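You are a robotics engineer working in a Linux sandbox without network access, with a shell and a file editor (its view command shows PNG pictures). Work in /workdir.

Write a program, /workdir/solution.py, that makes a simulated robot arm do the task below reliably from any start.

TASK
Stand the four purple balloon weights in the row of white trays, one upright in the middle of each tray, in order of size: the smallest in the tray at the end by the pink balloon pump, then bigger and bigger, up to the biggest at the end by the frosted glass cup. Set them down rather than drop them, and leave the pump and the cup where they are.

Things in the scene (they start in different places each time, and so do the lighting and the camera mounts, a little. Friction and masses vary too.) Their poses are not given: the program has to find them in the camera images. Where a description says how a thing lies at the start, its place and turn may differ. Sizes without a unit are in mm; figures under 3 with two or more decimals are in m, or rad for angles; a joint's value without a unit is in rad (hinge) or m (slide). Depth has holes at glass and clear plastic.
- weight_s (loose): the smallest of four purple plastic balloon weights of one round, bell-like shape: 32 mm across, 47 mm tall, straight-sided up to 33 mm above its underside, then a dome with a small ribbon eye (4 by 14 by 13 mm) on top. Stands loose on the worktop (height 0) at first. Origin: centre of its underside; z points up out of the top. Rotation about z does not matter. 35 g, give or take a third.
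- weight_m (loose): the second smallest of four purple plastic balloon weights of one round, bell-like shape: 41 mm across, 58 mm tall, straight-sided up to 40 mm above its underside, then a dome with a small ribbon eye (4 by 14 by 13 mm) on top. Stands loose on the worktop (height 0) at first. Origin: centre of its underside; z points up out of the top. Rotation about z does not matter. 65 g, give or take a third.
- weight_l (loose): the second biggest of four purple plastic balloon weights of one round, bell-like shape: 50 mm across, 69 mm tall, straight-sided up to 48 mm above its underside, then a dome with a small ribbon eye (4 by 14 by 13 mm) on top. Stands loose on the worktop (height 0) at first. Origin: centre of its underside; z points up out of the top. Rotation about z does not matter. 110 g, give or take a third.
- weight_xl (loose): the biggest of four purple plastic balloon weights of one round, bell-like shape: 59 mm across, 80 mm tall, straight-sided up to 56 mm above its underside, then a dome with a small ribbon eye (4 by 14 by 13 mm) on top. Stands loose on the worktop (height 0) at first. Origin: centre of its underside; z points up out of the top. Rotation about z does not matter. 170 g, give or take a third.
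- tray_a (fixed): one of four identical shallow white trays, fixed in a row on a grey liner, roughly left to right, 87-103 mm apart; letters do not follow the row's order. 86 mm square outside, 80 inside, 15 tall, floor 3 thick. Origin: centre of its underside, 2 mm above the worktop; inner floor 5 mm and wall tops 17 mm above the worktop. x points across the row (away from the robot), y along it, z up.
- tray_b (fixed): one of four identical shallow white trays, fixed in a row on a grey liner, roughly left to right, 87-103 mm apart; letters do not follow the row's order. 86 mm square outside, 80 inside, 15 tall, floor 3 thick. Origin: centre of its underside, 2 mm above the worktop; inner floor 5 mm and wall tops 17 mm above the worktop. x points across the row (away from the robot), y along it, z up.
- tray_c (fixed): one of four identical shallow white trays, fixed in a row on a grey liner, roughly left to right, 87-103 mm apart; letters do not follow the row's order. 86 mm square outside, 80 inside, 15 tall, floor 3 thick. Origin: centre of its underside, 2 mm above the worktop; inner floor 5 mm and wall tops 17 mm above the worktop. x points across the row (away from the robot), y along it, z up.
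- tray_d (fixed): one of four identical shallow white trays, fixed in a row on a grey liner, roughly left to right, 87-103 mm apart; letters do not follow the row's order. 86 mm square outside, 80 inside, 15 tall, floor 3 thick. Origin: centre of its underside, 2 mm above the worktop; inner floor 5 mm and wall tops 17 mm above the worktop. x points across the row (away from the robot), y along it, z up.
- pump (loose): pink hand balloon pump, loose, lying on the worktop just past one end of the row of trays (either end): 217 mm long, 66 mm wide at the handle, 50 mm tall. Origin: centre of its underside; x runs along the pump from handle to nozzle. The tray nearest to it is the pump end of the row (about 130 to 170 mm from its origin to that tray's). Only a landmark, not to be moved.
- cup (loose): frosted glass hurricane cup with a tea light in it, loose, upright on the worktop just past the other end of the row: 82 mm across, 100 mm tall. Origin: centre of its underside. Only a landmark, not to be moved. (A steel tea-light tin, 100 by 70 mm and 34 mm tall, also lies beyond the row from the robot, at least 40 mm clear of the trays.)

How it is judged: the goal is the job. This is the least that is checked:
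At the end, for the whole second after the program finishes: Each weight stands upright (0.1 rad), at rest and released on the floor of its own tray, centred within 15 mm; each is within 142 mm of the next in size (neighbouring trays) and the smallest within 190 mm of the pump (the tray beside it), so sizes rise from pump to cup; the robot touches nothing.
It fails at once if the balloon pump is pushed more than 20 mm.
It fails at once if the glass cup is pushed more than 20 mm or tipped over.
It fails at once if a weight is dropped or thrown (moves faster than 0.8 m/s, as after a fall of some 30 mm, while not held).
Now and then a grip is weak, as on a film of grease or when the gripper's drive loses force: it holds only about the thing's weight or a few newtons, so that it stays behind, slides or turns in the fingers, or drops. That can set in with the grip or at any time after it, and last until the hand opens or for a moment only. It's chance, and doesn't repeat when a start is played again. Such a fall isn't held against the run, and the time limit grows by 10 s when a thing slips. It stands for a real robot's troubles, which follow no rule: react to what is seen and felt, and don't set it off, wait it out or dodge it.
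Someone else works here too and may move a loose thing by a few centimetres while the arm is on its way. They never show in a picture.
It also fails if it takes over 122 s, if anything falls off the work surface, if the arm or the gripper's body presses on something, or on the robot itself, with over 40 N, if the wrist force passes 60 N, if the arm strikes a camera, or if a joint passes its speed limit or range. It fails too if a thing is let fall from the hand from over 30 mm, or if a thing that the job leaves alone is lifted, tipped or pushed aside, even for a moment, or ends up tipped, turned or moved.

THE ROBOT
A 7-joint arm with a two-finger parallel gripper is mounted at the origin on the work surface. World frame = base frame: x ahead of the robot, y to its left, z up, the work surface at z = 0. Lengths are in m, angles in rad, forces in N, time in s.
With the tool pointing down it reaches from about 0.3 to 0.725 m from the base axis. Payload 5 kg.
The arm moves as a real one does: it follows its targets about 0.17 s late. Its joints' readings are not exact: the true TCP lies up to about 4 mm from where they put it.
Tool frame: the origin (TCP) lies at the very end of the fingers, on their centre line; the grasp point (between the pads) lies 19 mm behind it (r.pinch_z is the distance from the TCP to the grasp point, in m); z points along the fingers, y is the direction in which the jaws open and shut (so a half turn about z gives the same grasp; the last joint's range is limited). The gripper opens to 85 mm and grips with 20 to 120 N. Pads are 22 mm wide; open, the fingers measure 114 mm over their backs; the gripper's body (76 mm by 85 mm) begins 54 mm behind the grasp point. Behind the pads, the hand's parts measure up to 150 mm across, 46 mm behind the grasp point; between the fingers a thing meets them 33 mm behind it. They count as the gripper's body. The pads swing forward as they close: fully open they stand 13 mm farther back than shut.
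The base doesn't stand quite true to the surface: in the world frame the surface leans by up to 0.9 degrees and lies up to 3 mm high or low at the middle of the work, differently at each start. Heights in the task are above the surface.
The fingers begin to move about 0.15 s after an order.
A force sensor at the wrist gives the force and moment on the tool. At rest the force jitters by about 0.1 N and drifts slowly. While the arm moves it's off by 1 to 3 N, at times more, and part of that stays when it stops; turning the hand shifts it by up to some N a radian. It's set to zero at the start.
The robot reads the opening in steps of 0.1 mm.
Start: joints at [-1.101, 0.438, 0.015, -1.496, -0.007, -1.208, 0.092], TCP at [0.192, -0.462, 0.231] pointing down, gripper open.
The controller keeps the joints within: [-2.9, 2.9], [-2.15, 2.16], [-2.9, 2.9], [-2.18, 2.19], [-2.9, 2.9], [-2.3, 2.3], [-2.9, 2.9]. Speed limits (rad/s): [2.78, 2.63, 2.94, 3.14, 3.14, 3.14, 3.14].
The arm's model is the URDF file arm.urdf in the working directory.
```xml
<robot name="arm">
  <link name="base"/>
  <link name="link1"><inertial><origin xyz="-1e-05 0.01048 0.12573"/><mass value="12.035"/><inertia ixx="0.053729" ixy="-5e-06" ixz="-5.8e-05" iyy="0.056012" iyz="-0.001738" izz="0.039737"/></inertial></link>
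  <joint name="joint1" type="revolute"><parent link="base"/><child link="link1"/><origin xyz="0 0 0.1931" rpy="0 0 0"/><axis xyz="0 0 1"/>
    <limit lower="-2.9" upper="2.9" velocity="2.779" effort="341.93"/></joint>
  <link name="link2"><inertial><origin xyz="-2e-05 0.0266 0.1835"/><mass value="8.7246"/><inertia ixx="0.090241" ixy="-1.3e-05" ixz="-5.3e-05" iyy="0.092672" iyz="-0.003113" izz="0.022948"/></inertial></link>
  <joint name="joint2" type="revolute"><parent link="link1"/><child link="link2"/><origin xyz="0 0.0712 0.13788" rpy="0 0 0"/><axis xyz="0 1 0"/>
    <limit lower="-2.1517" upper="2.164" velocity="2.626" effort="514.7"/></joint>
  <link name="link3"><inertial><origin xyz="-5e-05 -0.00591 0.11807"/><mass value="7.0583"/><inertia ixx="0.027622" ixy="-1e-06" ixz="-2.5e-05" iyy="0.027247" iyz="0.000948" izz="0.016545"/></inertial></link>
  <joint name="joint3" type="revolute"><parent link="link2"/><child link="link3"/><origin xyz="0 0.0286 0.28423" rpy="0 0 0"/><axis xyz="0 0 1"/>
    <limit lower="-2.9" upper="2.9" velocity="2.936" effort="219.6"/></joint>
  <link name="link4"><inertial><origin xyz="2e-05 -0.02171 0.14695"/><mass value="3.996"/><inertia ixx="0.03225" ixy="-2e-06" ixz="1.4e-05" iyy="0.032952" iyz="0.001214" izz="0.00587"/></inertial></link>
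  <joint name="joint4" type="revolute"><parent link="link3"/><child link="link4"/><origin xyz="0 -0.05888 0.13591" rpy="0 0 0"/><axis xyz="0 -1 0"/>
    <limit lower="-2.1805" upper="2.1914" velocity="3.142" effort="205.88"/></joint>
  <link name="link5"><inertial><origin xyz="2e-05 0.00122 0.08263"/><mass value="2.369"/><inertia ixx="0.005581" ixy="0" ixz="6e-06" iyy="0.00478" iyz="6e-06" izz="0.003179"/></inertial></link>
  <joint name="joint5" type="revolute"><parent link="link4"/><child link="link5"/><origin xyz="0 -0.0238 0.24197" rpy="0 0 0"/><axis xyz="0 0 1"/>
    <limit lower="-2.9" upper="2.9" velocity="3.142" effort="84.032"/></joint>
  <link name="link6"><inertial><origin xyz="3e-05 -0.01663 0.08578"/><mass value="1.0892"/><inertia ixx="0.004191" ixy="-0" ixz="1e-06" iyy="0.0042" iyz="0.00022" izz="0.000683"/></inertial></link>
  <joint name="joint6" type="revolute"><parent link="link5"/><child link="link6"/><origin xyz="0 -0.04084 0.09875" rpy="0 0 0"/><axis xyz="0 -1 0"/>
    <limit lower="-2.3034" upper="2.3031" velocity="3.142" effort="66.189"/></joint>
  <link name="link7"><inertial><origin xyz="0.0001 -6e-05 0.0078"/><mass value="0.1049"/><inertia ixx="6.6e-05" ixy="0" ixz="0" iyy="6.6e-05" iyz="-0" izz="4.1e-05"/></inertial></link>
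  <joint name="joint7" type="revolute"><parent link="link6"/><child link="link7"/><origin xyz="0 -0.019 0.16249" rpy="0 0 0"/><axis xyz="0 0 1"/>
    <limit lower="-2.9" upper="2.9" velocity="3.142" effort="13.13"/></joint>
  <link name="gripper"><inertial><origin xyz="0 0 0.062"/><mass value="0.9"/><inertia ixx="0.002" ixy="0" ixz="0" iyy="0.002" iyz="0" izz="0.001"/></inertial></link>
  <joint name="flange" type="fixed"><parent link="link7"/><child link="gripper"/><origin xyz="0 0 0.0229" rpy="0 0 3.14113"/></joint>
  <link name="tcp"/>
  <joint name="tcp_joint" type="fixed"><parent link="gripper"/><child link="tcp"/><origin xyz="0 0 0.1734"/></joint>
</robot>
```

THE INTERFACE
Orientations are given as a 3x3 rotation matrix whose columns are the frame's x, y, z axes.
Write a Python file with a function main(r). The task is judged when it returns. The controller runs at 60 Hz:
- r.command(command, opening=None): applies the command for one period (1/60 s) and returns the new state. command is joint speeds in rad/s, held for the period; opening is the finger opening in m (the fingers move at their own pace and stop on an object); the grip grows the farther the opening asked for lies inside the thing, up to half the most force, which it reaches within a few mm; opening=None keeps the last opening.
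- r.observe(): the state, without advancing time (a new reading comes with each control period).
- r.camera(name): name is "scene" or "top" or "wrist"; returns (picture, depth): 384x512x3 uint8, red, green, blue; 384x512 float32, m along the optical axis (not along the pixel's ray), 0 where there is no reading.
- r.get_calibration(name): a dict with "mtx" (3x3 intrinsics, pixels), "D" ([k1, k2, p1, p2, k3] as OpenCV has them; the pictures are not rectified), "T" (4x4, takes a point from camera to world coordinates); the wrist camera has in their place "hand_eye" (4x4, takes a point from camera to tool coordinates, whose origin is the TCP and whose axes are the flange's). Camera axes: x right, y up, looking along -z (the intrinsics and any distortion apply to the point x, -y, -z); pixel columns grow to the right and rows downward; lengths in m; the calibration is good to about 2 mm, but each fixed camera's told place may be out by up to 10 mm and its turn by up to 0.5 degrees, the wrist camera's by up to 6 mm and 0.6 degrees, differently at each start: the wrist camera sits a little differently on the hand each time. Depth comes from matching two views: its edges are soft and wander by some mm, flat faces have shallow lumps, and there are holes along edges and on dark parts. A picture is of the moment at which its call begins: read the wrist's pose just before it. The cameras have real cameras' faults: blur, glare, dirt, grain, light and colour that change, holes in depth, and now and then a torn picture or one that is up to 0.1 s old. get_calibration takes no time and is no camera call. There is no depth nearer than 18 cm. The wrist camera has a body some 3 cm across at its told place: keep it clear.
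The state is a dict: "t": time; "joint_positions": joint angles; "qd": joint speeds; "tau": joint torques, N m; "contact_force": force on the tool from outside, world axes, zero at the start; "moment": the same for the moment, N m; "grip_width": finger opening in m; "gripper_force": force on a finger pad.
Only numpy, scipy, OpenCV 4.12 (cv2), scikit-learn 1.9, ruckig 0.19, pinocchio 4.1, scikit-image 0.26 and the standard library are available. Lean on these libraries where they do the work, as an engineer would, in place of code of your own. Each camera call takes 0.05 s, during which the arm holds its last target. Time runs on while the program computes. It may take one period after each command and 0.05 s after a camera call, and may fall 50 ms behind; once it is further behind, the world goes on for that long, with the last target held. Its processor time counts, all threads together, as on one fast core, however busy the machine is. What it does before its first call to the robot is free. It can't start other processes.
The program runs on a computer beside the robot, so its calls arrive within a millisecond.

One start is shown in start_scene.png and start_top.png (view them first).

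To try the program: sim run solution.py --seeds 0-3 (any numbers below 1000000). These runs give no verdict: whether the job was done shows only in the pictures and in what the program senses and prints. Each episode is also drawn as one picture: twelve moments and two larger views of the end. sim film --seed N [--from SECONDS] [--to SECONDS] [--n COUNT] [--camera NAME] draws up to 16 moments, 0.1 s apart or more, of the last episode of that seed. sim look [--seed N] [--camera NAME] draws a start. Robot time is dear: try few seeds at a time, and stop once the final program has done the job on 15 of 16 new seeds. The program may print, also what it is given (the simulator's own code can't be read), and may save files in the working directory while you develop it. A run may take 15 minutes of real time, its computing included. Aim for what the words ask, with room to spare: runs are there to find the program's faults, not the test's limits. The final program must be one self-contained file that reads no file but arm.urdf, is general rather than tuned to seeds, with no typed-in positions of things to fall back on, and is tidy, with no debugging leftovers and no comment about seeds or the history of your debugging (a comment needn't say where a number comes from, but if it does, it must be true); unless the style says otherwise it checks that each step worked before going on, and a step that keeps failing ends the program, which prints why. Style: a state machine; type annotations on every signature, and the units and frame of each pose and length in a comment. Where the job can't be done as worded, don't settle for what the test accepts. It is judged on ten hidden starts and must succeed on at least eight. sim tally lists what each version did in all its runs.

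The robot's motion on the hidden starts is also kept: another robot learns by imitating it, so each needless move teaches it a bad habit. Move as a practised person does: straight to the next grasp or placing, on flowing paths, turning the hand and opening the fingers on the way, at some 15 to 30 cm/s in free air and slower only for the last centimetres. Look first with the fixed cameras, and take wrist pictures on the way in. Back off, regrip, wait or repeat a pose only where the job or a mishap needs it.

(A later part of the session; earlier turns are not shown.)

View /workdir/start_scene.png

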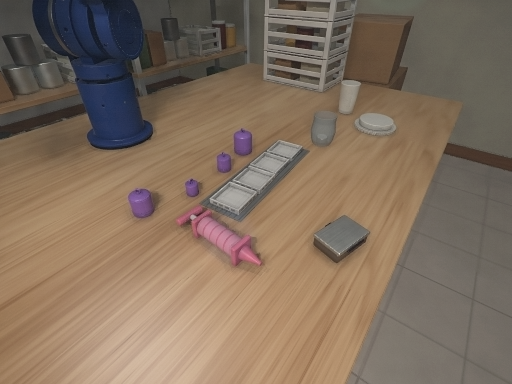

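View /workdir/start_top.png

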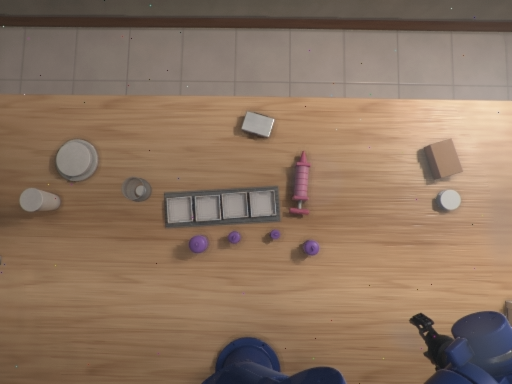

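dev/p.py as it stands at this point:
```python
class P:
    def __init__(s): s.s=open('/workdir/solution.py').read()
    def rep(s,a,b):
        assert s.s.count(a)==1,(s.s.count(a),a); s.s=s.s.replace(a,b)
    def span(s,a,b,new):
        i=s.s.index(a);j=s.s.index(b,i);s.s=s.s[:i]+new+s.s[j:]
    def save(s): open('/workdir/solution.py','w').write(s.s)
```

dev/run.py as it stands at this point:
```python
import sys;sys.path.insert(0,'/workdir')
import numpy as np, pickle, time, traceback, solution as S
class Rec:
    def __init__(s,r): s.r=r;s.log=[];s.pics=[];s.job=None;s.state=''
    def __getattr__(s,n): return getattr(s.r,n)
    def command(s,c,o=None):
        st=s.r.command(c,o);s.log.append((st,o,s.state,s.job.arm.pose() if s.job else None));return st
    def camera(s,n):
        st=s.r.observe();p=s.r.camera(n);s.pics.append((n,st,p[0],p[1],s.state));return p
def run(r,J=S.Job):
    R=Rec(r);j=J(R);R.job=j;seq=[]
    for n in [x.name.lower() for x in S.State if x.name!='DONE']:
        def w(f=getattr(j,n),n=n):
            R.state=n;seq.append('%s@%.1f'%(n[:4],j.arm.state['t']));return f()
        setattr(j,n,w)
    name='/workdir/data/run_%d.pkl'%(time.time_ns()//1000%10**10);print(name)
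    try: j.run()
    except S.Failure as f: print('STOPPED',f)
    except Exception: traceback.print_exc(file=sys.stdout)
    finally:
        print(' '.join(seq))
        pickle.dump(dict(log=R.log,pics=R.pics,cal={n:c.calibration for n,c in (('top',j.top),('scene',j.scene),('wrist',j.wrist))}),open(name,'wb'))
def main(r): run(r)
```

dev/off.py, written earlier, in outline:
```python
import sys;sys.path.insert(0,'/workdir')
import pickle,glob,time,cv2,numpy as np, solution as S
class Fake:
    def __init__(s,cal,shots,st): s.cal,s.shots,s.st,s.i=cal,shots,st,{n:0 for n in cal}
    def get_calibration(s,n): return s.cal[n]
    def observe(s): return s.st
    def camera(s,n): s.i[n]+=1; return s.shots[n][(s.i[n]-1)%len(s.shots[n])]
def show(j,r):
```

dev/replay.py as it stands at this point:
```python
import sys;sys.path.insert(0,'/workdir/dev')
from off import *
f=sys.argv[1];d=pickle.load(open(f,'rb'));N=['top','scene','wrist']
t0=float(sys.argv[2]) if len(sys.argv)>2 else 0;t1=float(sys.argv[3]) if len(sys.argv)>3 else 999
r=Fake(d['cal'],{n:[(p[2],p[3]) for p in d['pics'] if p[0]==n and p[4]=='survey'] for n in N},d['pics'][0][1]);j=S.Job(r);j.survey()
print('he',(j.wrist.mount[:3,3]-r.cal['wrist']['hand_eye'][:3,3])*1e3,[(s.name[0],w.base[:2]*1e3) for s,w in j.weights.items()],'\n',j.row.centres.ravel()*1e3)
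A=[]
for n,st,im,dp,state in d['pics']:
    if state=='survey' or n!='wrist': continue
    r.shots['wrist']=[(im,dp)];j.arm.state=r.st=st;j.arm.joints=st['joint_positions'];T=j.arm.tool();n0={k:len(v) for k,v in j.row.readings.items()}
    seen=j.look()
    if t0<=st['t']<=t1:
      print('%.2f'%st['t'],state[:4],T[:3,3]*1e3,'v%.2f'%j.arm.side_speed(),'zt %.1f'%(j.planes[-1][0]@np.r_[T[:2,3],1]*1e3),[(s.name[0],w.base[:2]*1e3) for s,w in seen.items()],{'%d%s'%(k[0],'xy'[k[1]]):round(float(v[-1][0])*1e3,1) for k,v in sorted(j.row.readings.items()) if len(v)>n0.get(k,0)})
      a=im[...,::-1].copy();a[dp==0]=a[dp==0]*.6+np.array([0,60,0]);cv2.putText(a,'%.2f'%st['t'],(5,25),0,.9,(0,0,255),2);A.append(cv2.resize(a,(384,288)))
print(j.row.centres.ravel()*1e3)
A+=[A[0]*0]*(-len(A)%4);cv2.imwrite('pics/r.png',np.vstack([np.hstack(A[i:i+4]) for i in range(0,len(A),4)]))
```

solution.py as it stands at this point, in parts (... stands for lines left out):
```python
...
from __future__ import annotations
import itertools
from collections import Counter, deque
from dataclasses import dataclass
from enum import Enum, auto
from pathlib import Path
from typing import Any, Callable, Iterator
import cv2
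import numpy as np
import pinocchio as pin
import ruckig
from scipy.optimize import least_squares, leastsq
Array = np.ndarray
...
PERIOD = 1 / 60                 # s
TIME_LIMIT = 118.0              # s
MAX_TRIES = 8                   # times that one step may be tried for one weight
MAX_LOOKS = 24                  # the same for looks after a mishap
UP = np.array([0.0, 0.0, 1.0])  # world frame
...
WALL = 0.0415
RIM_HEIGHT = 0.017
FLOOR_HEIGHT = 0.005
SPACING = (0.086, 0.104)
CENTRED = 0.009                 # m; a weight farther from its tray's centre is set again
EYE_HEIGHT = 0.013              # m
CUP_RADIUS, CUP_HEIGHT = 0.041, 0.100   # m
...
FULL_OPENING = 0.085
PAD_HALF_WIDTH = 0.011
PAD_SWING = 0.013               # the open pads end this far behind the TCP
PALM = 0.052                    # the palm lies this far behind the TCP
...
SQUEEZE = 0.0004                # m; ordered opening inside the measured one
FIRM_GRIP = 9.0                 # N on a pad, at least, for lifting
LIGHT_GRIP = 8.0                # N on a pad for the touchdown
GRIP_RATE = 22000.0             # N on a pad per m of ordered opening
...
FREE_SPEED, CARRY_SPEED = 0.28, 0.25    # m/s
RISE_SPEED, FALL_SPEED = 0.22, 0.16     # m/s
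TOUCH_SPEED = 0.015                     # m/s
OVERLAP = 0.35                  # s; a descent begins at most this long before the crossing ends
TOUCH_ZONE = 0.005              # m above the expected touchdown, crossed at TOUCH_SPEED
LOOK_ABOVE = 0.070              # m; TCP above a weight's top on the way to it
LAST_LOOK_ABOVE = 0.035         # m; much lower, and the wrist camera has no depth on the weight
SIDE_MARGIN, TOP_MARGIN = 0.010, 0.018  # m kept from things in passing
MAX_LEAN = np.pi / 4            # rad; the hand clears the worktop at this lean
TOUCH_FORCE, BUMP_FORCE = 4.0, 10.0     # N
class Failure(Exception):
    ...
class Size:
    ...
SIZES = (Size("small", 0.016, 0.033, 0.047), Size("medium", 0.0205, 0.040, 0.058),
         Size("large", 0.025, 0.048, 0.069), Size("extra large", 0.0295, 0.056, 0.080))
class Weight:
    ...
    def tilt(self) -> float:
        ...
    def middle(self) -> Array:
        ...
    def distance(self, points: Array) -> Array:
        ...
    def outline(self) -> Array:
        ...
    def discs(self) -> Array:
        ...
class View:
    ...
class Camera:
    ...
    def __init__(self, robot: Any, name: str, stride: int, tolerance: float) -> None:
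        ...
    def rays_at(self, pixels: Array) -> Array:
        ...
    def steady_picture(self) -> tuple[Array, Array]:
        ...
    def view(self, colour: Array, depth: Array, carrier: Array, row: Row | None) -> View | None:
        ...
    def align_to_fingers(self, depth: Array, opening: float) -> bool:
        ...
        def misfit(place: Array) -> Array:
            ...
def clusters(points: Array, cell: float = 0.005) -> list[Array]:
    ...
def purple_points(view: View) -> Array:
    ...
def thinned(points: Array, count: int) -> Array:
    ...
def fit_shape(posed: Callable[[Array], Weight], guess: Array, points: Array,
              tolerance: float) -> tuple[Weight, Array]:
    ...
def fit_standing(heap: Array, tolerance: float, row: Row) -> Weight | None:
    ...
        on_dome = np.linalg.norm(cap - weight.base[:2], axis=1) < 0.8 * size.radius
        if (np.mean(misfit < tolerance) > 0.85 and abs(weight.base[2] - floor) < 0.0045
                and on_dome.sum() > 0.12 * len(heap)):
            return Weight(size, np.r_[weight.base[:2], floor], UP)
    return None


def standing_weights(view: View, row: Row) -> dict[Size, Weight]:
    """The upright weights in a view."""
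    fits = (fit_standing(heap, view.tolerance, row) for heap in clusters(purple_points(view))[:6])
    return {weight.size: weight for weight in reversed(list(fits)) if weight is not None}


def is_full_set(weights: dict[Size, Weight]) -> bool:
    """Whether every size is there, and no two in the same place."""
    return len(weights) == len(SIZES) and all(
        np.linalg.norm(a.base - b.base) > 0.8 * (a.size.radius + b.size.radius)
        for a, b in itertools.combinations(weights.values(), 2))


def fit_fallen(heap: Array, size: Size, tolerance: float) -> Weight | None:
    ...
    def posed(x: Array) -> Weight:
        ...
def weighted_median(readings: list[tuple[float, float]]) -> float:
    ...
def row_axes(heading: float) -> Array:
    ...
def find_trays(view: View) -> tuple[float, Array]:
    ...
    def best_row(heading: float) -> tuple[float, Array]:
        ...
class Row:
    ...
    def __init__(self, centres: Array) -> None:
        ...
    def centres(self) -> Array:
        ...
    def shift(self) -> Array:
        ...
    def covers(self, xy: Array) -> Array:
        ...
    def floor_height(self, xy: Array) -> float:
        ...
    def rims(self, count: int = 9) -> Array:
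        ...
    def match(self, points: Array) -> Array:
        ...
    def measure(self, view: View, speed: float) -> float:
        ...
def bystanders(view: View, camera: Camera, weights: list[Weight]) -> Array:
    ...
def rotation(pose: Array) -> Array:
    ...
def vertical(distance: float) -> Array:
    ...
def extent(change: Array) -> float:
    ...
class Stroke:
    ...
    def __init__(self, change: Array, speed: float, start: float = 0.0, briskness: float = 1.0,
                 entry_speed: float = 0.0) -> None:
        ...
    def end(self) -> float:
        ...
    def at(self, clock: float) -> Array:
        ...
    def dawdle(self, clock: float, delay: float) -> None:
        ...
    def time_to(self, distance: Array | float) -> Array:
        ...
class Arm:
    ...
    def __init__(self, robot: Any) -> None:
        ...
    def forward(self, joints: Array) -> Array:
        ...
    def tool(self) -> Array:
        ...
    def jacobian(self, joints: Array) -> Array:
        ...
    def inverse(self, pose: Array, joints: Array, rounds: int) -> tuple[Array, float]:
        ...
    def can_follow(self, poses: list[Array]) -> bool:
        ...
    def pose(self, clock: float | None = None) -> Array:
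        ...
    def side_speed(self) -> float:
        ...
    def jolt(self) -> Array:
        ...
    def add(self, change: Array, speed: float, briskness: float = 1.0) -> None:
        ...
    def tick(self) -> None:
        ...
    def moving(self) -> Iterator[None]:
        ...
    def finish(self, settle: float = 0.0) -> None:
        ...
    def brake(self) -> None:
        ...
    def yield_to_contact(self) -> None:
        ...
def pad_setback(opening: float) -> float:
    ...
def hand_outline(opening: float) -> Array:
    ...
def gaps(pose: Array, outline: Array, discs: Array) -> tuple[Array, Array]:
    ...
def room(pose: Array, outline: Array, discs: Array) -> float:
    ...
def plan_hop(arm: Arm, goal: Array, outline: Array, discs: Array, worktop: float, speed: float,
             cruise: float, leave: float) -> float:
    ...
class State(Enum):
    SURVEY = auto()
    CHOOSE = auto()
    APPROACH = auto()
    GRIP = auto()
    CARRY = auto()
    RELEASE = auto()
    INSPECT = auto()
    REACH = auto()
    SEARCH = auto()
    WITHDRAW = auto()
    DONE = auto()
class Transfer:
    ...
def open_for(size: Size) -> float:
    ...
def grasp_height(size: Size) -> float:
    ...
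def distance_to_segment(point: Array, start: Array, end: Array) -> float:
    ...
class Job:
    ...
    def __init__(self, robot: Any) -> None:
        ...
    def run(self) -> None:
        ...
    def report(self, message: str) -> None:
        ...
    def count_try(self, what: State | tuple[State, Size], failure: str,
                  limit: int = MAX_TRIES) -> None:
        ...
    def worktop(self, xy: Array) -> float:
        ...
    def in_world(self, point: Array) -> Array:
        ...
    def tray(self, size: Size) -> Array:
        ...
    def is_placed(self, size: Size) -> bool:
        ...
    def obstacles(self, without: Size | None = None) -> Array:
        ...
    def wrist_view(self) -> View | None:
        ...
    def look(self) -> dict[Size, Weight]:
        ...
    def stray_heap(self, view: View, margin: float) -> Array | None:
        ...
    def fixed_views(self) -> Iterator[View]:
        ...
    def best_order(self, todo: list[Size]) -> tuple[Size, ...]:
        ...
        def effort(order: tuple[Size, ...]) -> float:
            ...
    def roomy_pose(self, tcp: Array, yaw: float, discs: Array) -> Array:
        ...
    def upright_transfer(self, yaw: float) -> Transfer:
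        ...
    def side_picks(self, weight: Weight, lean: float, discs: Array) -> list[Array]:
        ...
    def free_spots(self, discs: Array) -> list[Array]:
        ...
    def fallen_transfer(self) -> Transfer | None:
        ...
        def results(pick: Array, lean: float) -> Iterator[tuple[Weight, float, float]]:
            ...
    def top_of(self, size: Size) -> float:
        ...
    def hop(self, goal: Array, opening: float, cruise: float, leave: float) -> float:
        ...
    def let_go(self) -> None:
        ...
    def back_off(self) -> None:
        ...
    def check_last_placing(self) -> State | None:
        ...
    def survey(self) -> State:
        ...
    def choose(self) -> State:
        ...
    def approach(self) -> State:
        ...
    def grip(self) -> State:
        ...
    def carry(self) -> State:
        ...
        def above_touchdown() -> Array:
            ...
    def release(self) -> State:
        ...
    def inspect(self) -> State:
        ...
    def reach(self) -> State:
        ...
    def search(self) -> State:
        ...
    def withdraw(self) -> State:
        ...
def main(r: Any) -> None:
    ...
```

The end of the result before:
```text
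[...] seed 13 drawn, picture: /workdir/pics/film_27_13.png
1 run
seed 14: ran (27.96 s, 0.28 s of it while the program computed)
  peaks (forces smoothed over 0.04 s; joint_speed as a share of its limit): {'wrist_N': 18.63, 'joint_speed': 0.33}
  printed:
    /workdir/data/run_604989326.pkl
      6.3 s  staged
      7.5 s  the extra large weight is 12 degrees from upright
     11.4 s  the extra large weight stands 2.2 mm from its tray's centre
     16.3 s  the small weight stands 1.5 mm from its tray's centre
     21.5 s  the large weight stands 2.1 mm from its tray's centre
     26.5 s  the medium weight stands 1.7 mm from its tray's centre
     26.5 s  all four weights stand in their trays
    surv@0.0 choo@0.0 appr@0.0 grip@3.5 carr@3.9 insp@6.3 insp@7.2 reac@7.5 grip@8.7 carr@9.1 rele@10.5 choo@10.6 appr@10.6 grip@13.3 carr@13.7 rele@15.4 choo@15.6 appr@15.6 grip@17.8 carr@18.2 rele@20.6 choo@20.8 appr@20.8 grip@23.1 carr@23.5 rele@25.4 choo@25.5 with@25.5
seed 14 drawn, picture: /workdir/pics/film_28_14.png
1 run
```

```bash
cd /workdir; export OMP_NUM_THREADS=1; python3 dev/replay.py data/run_514783206.pkl 31 44 | sed 's/array//g' | cut -c1-300
```

View /workdir/pics/r.png

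```text
he [ 1.1 -3.6  2.2] [('s', ([438.7, 184.1])), ('m', ([455.5,  48.2])), ('l', ([ 465.1, -177.8])), ('e', ([432.3, -42.7]))] 
 [ 652.1  179.4  651.6   87.2  636.5  -14.   633.7 -112.1]
31.69 insp [640.2 -22.4 140.9] v0.01 zt 2.6 [('l', ([638.5, -23.6])), ('e', ([432.3, -45.5]))] {'0x': 3.2, '0y': -7.2, '1x': 3.3, '1y': -9.4, '2x': 3.7, '2y': -6.5, '3x': 2.8, '3y': -5.3}
32.84 appr [447.9 -44.7 149.9] v0.14 zt 3.8 [] {'0x': -4.2, '0y': -9.5, '1x': -3.7, '1y': -11.8, '2x': -3.6, '2y': -9.2, '3x': -4.8, '3y': -8.5}
32.98 appr [435.2 -46.  139.7] v0.04 zt 0.1 [('s', ([420.2, 152.7])), ('m', ([453.4,  43.4])), ('e', ([430.1, -46.6]))] {'0x': -0.6, '0y': -9.2, '1x': -0.6, '1y': -10.8, '2x': 0.2, '2y': -8.8, '3x': -1.1, '3y': -8.0}
33.19 appr [434.2 -46.3 119.5] v0.01 zt 3.5 [('m', ([456.2,  44. ])), ('e', ([432.2, -46.4]))] {'1x': 2.1, '1y': -10.4, '2x': 3.0, '2y': -8.2, '3x': 1.9, '3y': -7.7}
37.06 appr [ 629.2 -115.6  123.3] v0.18 zt 2.4 [] {'1x': 3.6, '2x': 4.7, '2y': -7.4, '3x': 3.3, '3y': -6.6}
37.11 appr [ 619.8 -109.5  127.9] v0.24 zt 2.5 [] {'1x': 3.9, '2x': 4.3, '2y': -7.5, '3x': 3.3, '3y': -6.5}
38.33 insp [ 636.4 -119.2  137.6] v0.01 zt 2.2 [('l', ([639.6, -24.3])), ('e', ([ 636.5, -120.9]))] {'1x': 3.5, '2x': 4.3, '2y': -7.3, '3x': 3.5, '3y': -6.3}
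39.59 appr [469.6  29.3 128.1] v0.16 zt 3.6 [('s', ([422.1, 153.2])), ('m', ([455.8,  45.1])), ('l', ([638.1, -24.3]))] {'0x': 1.7, '0y': -8.0, '1x': 1.9, '1y': -10.0, '2x': 2.7, '2y': -7.6}
39.92 appr [459.6  43.3  96.9] v0.01 zt 3.7 [('s', ([422.7, 153.7])), ('m', ([455.9,  45.2]))] {'0x': 1.6, '0y': -7.7, '1x': 1.8, '1y': -9.6, '2x': 2.3, '2y': -7.3}
43.59 appr [643.7  83.8 101.8] v0.14 zt 2.9 [('m', ([650.2,  79.8]))] {'0x': 2.5, '0y': -6.5, '1x': 2.1, '1y': -8.9, '2x': 3.0, '2y': -5.2, '3x': 2.4, '3y': -4.0}
[ 651.6  173.6  650.6   80.1  638.9  -20.7  635.6 -120.6]
```

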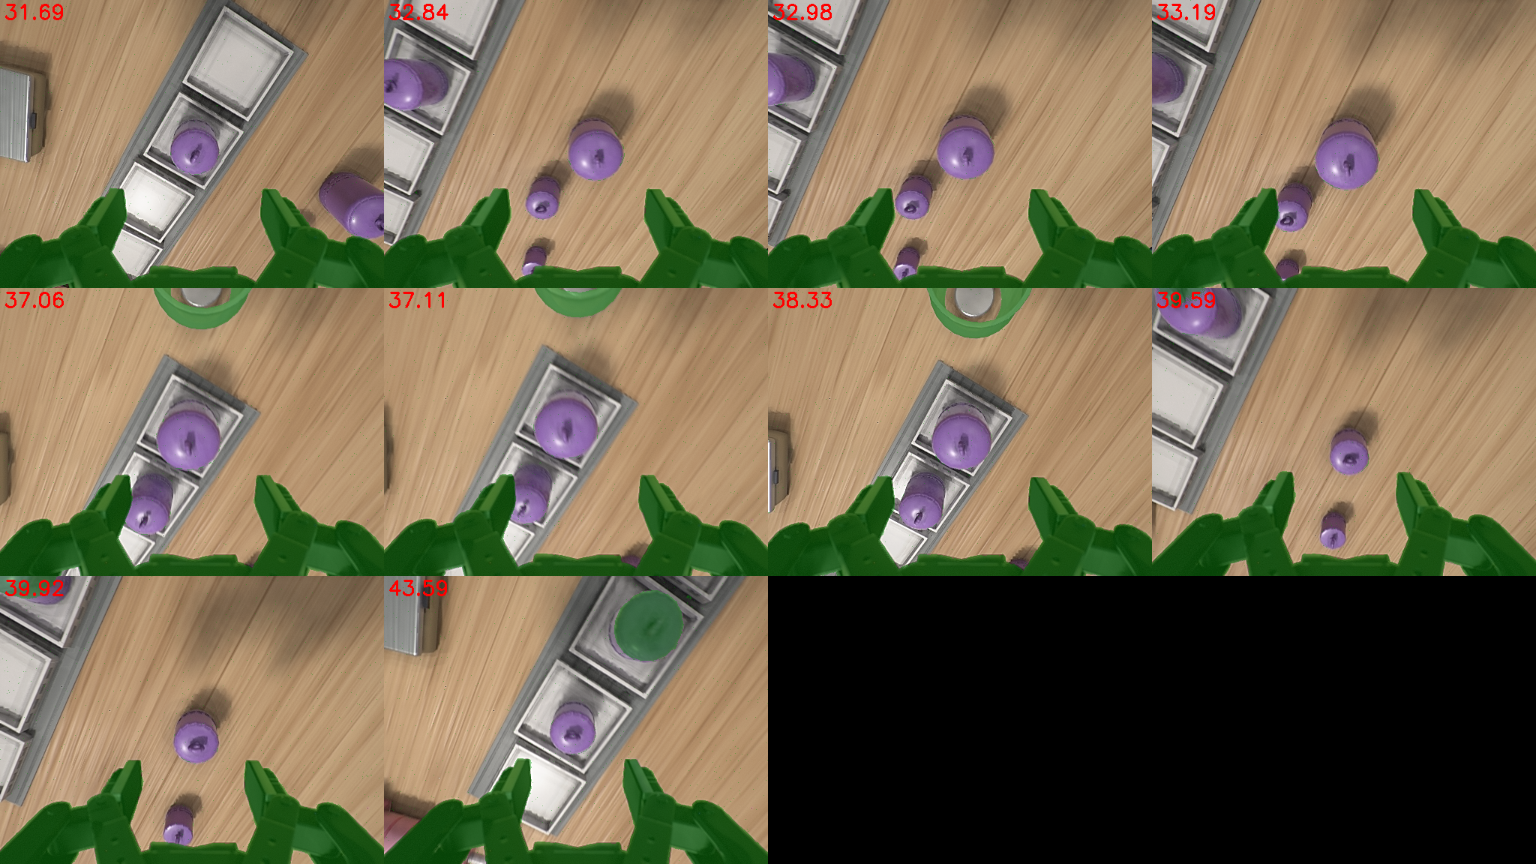

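```bash
cd /workdir; cat > dev/patch8.py <<'E'
from p import P
p=P();rep=p.rep
p.span("def standing_weights","def is_full_set",'''def single_heaps(heap: Array) -> Iterator[Array]:
    """Split a heap that is too wide for one standing weight, taking off the tallest first."""
    reach = SIZES[-1].radius + 0.006    # m
    while np.ptp(heap[:, :2], axis=0).max() > 2 * reach:
        eye = heap[np.argsort(-heap[:, 2])[:15], :2].mean(0)
        near = np.linalg.norm(heap[:, :2] - eye, axis=1) < reach
        if near.sum() < 15:
            return
        yield heap[near]
        heap = heap[~near]
        if len(heap) < 15:
            return
    yield heap


def standing_weights(view: View, row: Row) -> dict[Size, Weight]:
    """The upright weights in a view."""
    heaps = [part for heap in clusters(purple_points(view)) for part in single_heaps(heap)]
    fits = [fit_standing(heap, view.tolerance, row) for heap in sorted(heaps, key=len)[-6:]]
    return {weight.size: weight for weight in fits if weight is not None}


''')
p.save()
E
python3 dev/patch8.py; export OMP_NUM_THREADS=1; python3 dev/replay.py data/run_514783206.pkl | sed 's/array//g' | cut -c1-170; sim run dev/run.py --seeds 20-27 | grep -v drawn
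```

```text
he [ 1.1 -3.6  2.2] [('s', ([438.7, 184.1])), ('m', ([455.5,  48.2])), ('l', ([ 465.1, -177.8])), ('e', ([432.3, -42.7]))] 
 [ 652.1  179.4  651.6   87.2  636.5  -14.   633.7 -112.1]
2.58 insp [ 465.6 -178.4  139.6] v0.01 zt 2.9 [('l', ([ 465. , -182.9])), ('e', ([433. , -47.7]))] {'1y': -12.3, '2x': 3.9, '2y': -9.4, '3x': 2.4, '3y': -8.6}
10.29 insp [ 502.7 -197.5  140.8] v0.01 zt 2.7 [] {'2x': 3.5, '2y': -9.6, '3x': 2.3, '3y': -8.7}
10.57 insp [ 501.9 -197.4  139.1] v0.01 zt 2.7 [] {'2x': 2.8, '2y': -9.5, '3x': 2.4, '3y': -8.4}
10.81 insp [ 501.4 -198.5  138.4] v0.00 zt 2.7 [] {'2x': 2.8, '2y': -9.7, '3x': 2.4, '3y': -8.6}
16.02 insp [661.4  77.  135.8] v0.01 zt 2.9 [] {'0x': -1.8, '0y': -5.5, '1x': -1.6, '1y': -6.9, '2x': -0.8, '2y': -3.8, '3x': -2.4, '3y': -2.6}
16.32 insp [660.5  77.2 135.7] v0.00 zt 2.9 [] {'0x': -1.8, '0y': -5.3, '1x': -2.0, '1y': -7.1, '2x': -0.8, '2y': -4.0, '3x': -2.3, '3y': -3.2}
23.84 insp [544.6 234.2 139.3] v0.01 zt 4.3 [('s', ([420.9, 155.2])), ('m', ([454. ,  45.9]))] {'0x': -0.0, '0y': -5.8, '1x': 1.6, '1y': -6.7}
24.11 insp [543.7 234.4 139.8] v0.00 zt 4.3 [('s', ([420.8, 154.8])), ('m', ([454.1,  45.7]))] {'0x': -0.1, '0y': -5.8, '1x': 1.5, '1y': -6.9}
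31.69 insp [640.2 -22.4 140.9] v0.01 zt 2.6 [('l', ([638.5, -23.6])), ('e', ([432.3, -45.5]))] {'0x': 3.2, '0y': -7.2, '1x': 3.3, '1y': -9.4, '2x': 3.7, '2y': -6.5, '3x':
32.84 appr [447.9 -44.7 149.9] v0.14 zt 3.8 [] {'0x': -4.2, '0y': -9.5, '1x': -3.7, '1y': -11.8, '2x': -3.6, '2y': -9.2, '3x': -4.8, '3y': -8.5}
32.98 appr [435.2 -46.  139.7] v0.04 zt 0.1 [('s', ([420.2, 152.7])), ('m', ([453.4,  43.4])), ('e', ([430.1, -46.6]))] {'0x': -0.6, '0y': -9.2, '1x': -0.6, '1y': -10.8, 
33.19 appr [434.2 -46.3 119.5] v0.01 zt 3.5 [('m', ([456.2,  44. ])), ('e', ([432.2, -46.4]))] {'1x': 2.1, '1y': -10.4, '2x': 3.0, '2y': -8.2, '3x': 1.9, '3y': -7.7}
37.06 appr [ 629.2 -115.6  123.3] v0.18 zt 2.4 [] {'1x': 3.6, '2x': 4.7, '2y': -7.4, '3x': 3.3, '3y': -6.6}
37.11 appr [ 619.8 -109.5  127.9] v0.24 zt 2.5 [] {'1x': 3.9, '2x': 4.3, '2y': -7.5, '3x': 3.3, '3y': -6.5}
38.33 insp [ 636.4 -119.2  137.6] v0.01 zt 2.2 [('l', ([639.6, -24.3])), ('e', ([ 636.5, -120.9]))] {'1x': 3.5, '2x': 4.3, '2y': -7.3, '3x': 3.5, '3y': -6.3}
39.59 appr [469.6  29.3 128.1] v0.16 zt 3.6 [('s', ([422.1, 153.2])), ('m', ([455.8,  45.1])), ('l', ([638.1, -24.3]))] {'0x': 1.7, '0y': -8.0, '1x': 1.9, '1y': -10.0, '2
39.92 appr [459.6  43.3  96.9] v0.01 zt 3.7 [('s', ([422.7, 153.7])), ('m', ([455.9,  45.2]))] {'0x': 1.6, '0y': -7.7, '1x': 1.8, '1y': -9.6, '2x': 2.3, '2y': -7.3}
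43.59 appr [643.7  83.8 101.8] v0.14 zt 2.9 [('m', ([650.2,  79.8]))] {'0x': 2.5, '0y': -6.5, '1x': 2.1, '1y': -8.9, '2x': 3.0, '2y': -5.2, '3x': 2.4, '3y': -4.0}
44.46 appr [443.3 149.3 121.1] v0.16 zt 4.3 [('s', ([421.5, 154.5]))] {'0x': 0.5, '0y': -7.2, '1x': 1.2, '1y': -8.9}
44.81 appr [428.2 157.1  87.2] v0.01 zt 4.4 [('s', ([421.4, 154.2]))] {'0x': 0.1, '0y': -6.6, '1x': 1.7}
48.89 with [653.  173.5 114.4] v0.01 zt 3.4 [('s', ([651.8, 173.4])), ('m', ([649.8,  80.4]))] {'0x': 1.5, '0y': -6.1, '1x': 1.4, '1y': -7.8, '2x': 3.1, '2y': -4.2}
[ 651.6  173.6  650.6   80.1  638.9  -20.7  635.6 -120.6]
seed 20: ran (23.78 s, 0.13 s of it while the program computed)
  peaks (forces smoothed over 0.04 s; joint_speed as a share of its limit): {'wrist_N': 23.62, 'joint_speed': 0.31}; upsets: ['weight_s was moved 26 mm at 6.9 s']
  printed:
    /workdir/data/run_722707286.pkl
      6.5 s  the medium weight stands 1.4 mm from its tray's centre
     12.5 s  the small weight stands 1.0 mm from its tray's centre
     17.6 s  the extra large weight stands 1.4 mm from its tray's centre
     22.3 s  the large weight stands 0.6 mm from its tray's centre
     22.3 s  all four weights stand in their trays
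    surv@0.0 choo@0.0 appr@0.0 grip@3.1 carr@3.5 rele@5.6 choo@5.8 appr@5.8 grip@8.8 carr@9.2 rele@11.6 choo@11.8 appr@11.8 grip@13.9 carr@14.3 rele@16.7 choo@16.9 appr@16.9 grip@19.1 carr@19.5 rele@21.1 choo@21.3 with@21.3
seed 21: ran (22.65 s, 0.2 s of it while the program computed)
  peaks (forces smoothed over 0.04 s; joint_speed as a share of its limit): {'wrist_N': 22.86, 'joint_speed': 0.31}
  printed:
    /workdir/data/run_722198929.pkl
      6.8 s  the extra large weight stands 1.1 mm from its tray's centre
     11.2 s  the large weight stands 0.7 mm from its tray's centre
     16.4 s  the small weight stands 2.6 mm from its tray's centre
     21.2 s  the medium weight stands 0.6 mm from its tray's centre
     21.2 s  all four weights stand in their trays
    surv@0.0 choo@0.0 appr@0.0 grip@3.2 carr@3.6 rele@5.8 choo@6.0 appr@6.0 grip@8.3 carr@8.7 rele@10.3 choo@10.5 appr@10.5 grip@12.7 carr@13.1 rele@15.6 choo@15.8 appr@15.8 grip@17.9 carr@18.3 rele@20.1 choo@20.2 with@20.2
seed 22: ran (25.39 s, 0.21 s of it while the program computed)
  peaks (forces smoothed over 0.04 s; joint_speed as a share of its limit): {'wrist_N': 19.44, 'joint_speed': 0.28}
  printed:
    /workdir/data/run_722278559.pkl
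      7.0 s  the small weight stands 7.4 mm from its tray's centre
     11.5 s  the large weight is not seen standing in its tray
     17.4 s  the medium weight stands 1.4 mm from its tray's centre
     23.9 s  the extra large weight stands 1.5 mm from its tray's centre
     23.9 s  all four weights stand in their trays
    surv@0.0 choo@0.0 appr@0.0 grip@3.0 carr@3.6 rele@6.2 choo@6.3 appr@6.3 grip@8.5 carr@8.9 rele@10.6 choo@10.7 appr@10.7 insp@11.8 choo@12.7 appr@12.7 grip@14.3 carr@14.7 rele@16.5 choo@16.7 appr@16.7 grip@19.3 carr@19.7 rele@22.8 choo@22.9 with@22.9
seed 23: ran (24.05 s, 0.15 s of it while the program computed)
  peaks (forces smoothed over 0.04 s; joint_speed as a share of its limit): {'wrist_N': 21.86, 'joint_speed': 0.41}; upsets: ['weight_s was moved 27 mm at 4.0 s']
  printed:
    /workdir/data/run_722461617.pkl
      7.0 s  the medium weight stands 1.1 mm from its tray's centre
     12.2 s  the small weight stands 0.7 mm from its tray's centre
     17.0 s  the extra large weight stands 0.9 mm from its tray's centre
     22.6 s  the large weight stands 0.7 mm from its tray's centre
     22.6 s  all four weights stand in their trays
    surv@0.0 choo@0.0 appr@0.0 grip@2.6 carr@3.0 rele@6.1 choo@6.3 appr@6.3 grip@8.8 carr@9.2 rele@11.3 choo@11.5 appr@11.5 grip@13.6 carr@14.0 rele@16.1 choo@16.3 appr@16.3 grip@18.9 carr@19.2 rele@21.4 choo@21.6 with@21.6
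seed 24: ran (25.06 s, 0.12 s of it while the program computed)
  peaks (forces smoothed over 0.04 s; joint_speed as a share of its limit): {'wrist_N': 25.15, 'joint_speed': 0.28}; upsets: ['weight_s was moved 35 mm at 3.8 s']
  printed:
    /workdir/data/run_794485901.pkl
      6.0 s  the extra large weight stands 0.3 mm from its tray's centre
     11.3 s  the small weight stands 1.7 mm from its tray's centre
     16.9 s  the large weight stands 3.7 mm from its tray's centre
     23.6 s  the medium weight stands 0.2 mm from its tray's centre
     23.6 s  all four weights stand in their trays
    surv@0.0 choo@0.0 appr@0.0 grip@2.6 carr@3.0 rele@5.1 choo@5.2 appr@5.2 grip@8.1 carr@8.7 rele@10.5 choo@10.7 appr@10.7 grip@13.0 carr@13.4 rele@15.9 choo@16.1 appr@16.1 grip@19.4 carr@19.7 rele@22.4 choo@22.6 with@22.6
seed 25: ran (22.69 s, 0.14 s of it while the program computed)
  peaks (forces smoothed over 0.04 s; joint_speed as a share of its limit): {'wrist_N': 21.57, 'joint_speed': 0.3}
  printed:
    /workdir/data/run_795845075.pkl
      6.7 s  the small weight stands 3.0 mm from its tray's centre
     11.0 s  the medium weight stands 1.5 mm from its tray's centre
     16.0 s  the large weight stands 1.7 mm from its tray's centre
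     21.2 s  the extra large weight stands 1.1 mm from its tray's centre
     21.2 s  all four weights stand in their trays
    surv@0.0 choo@0.0 appr@0.0 grip@3.4 carr@3.8 rele@5.8 choo@6.0 appr@6.0 grip@8.0 carr@8.4 rele@10.1 choo@10.3 appr@10.3 grip@12.7 carr@13.1 rele@15.1 choo@15.2 appr@15.2 grip@17.8 carr@18.2 rele@20.1 choo@20.2 with@20.2
seed 26: ran (26.51 s, 0.23 s of it while the program computed)
  peaks (forces smoothed over 0.04 s; joint_speed as a share of its limit): {'wrist_N': 23.9, 'joint_speed': 0.3}
  printed:
    /workdir/data/run_797241592.pkl
      7.9 s  the extra large weight stands 2.8 mm from its tray's centre
     13.3 s  the small weight is not seen standing in its tray
     20.3 s  the large weight stands 1.7 mm from its tray's centre
     25.1 s  the medium weight stands 1.1 mm from its tray's centre
     25.1 s  all four weights stand in their trays
    surv@0.0 choo@0.0 appr@0.0 grip@4.2 carr@4.6 rele@6.9 choo@7.1 appr@7.1 grip@9.2 carr@9.6 rele@12.4 choo@12.5 appr@12.5 insp@13.7 choo@14.5 appr@14.5 grip@16.5 carr@16.9 rele@19.4 choo@19.5 appr@19.5 grip@21.7 carr@22.0 rele@23.9 choo@24.1 with@24.1
seed 27: ran (24.33 s, 0.18 s of it while the program computed)
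  peaks (forces smoothed over 0.04 s; joint_speed as a share of its limit): {'wrist_N': 22.98, 'joint_speed': 0.34}; upsets: ['weight_s was moved 32 mm at 3.0 s']
  printed:
    /workdir/data/run_801629683.pkl
      6.7 s  the large weight stands 0.7 mm from its tray's centre
     11.7 s  the extra large weight stands 0.6 mm from its tray's centre
     17.8 s  the small weight stands 3.0 mm from its tray's centre
     22.9 s  the medium weight stands 0.5 mm from its tray's centre
     22.9 s  all four weights stand in their trays
    surv@0.0 choo@0.0 appr@0.0 grip@3.5 carr@3.9 rele@5.8 choo@6.0 appr@6.0 grip@8.4 carr@8.8 rele@10.8 choo@10.9 appr@10.9 grip@13.6 carr@14.2 rele@17.0 choo@17.2 appr@17.2 grip@19.3 carr@19.7 rele@21.7 choo@21.9 with@21.9
8 run
```

```bash
cd /workdir; cat > dev/v9.py <<'E'
import sys;sys.path.insert(0,'/workdir/dev')
from off import *
N=['top','scene','wrist'];A=[]
for f,t0,t1 in (('514783206',37,37.2),('722278559',11.3,11.6),('797241592',13.1,13.4)):
    d=pickle.load(open('data/run_%s.pkl'%f,'rb'))
    r=Fake(d['cal'],{n:[(p[2],p[3]) for p in d['pics'] if p[0]==n and p[4]=='survey'] for n in N},d['pics'][0][1]);j=S.Job(r);j.survey()
    for n,st,im,dp,state in d['pics']:
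        if state=='survey' or n!='wrist': continue
        r.shots['wrist']=[(im,dp)];r.st=st;j.arm.joints=st['joint_positions'];v=j.wrist_view()
        if not t0<st['t']<t1: continue
        print(f,st['t'],'rejected' if v is None else 'ok',j.arm.side_speed());v=j.wrist.view(im,dp,j.arm.tool(),j.row)
        m=cv2.applyColorMap(np.clip((np.nan_to_num(v.points[...,2])+.005)/0.09*255,0,255).astype('uint8'),cv2.COLORMAP_TURBO);m[~v.purple]//=2
        A.append(np.vstack([im[::2,::2,::-1],m]))
        for H in S.clusters(S.purple_points(v)):
          for h in S.single_heaps(H):
            fl=j.row.floor_height(h[:,:2].mean(0));cr=np.percentile(h[:,2],80)-fl
            s=min(S.SIZES,key=lambda s:abs(s.height-.013-cr));cap=h[h[:,2]>fl+s.straight-.006,:2]
            if len(cap)<10: continue
            w,m=S.fit_shape(lambda b:S.Weight(s,b,S.UP),np.r_[(cap.min(0)+cap.max(0))/2,fl],S.thinned(h,250),.002)
            print('  ',s.name,len(H),len(h),w.base*1e3,fl,np.mean(m<.002),S.fit_standing(h,.002,j.row) is not None)
cv2.imwrite('pics/r.png',np.hstack(A))
E
python3 dev/v9.py; python3 dev/replay.py data/run_722278559.pkl 0 13| sed 's/array//g' | cut -c1-270;python3 dev/v9.py >/dev/null
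```

View /workdir/pics/r.png

```text
514783206 37.0583 rejected 0.17642491384655595
   extra large 1424 1424 [ 636.6 -120.8    5.9] 0.005 0.992 True
   large 919 919 [639.4 -24.2   5.9] 0.005 0.992 True
514783206 37.1083 rejected 0.24116177156424695
   extra large 1335 1335 [ 636.5 -120.7    5.9] 0.005 0.992 True
   large 790 790 [639.3 -24.4   5.9] 0.005 0.992 True
722278559 11.475 rejected 0.12342239407974649
   large 1096 1096 [547.7 -34.7   6. ] 0.005 0.984 True
   medium 681 681 [433.8 -45.7   0.7] 0.0 0.972 True
722278559 11.525 rejected 0.2392359223745663
   large 1049 1049 [539.3 -35.6   6. ] 0.005 0.972 True
   medium 656 656 [425.4 -46.4   0.7] 0.0 0.968 True
797241592 13.2083 rejected 0.11974353226739287
   small 549 549 [553.5 166.3   5.3] 0.005 0.976 True
797241592 13.2583 rejected 0.17694073321072085
   small 501 501 [549.2 168.    5.3] 0.005 0.968 True
   small 45 45 [393.2 274.   15.1] 0.0 1.0 False
he [ 3.6 -1.5 -2.6] [('s', ([ 426.9, -207.7])), ('m', ([429.5, -45.8])), ('l', ([435.3,  53.7])), ('e', ([373.6, 279. ]))] 
 [ 568.9  163.5  550.1   65.2  537.9  -30.1  523.4 -127. ]
2.24 appr [ 414.  -218.5  122.1] v0.18 zt -0.3 [('s', ([ 439.8, -203.6]))] {'1y': 4.3, '2x': 16.1, '2y': 2.9, '3x': 16.2, '3y': 3.7}
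2.56 appr [ 431.9 -208.4   87.3] v0.04 zt -7.1 [('s', ([ 436.6, -208.6]))] {'1y': -1.2, '2x': 13.8, '2y': -2.6, '3x': 13.8, '3y': -2.4}
6.97 appr [577.7 155.9  84.8] v0.12 zt 10.3 [('s', ([580.8, 157.6]))] {'0x': 5.3, '0y': -4.6, '1x': 6.6, '1y': -2.4, '2x': 8.9, '2y': -2.5}
7.64 appr [453.3  67.2 137.1] v0.15 zt 1.2 [('s', ([583.6, 158.9])), ('m', ([437.6, -45.4])), ('l', ([441.7,  55.7]))] {'0x': 7.4, '0y': -3.0, '1x': 8.8, '1y': -1.0, '2x': 10.2, '2y': -1.6}
8.01 appr [445.9  59.  104. ] v0.03 zt -8.7 [('s', ([586.1, 159.6])), ('m', ([439.3, -44.8])), ('l', ([444.2,  56.3]))] {'0x': 9.4, '0y': -1.9, '1x': 10.9, '1y': -0.0, '2x': 12.5, '2y': -0.6}
11.47 appr [543.7 -35.6 111.5] v0.12 zt -8.3 [] {'0y': -5.5, '1x': 6.8, '1y': -3.0, '2x': 8.3, '2y': -2.9, '3x': 8.4, '3y': -1.2}
11.53 appr [534.5 -36.4 116.9] v0.24 zt -8.3 [] {'0y': -7.2, '1x': -1.6, '1y': -5.2, '2x': 0.1, '2y': -4.9, '3x': 0.3, '3y': -3.2}
12.71 insp [549.8 -37.4 137.8] v0.01 zt 1.4 [('m', ([436.9, -44.9])), ('l', ([551. , -34.1]))] {'0y': -3.2, '1x': 9.5, '1y': -1.4, '2x': 11.4, '2y': -1.4, '3x': 11.6, '3y': -0.0}
[ 577.7  159.1  559.1   62.   548.5  -34.3  534.3 -129.2]
```

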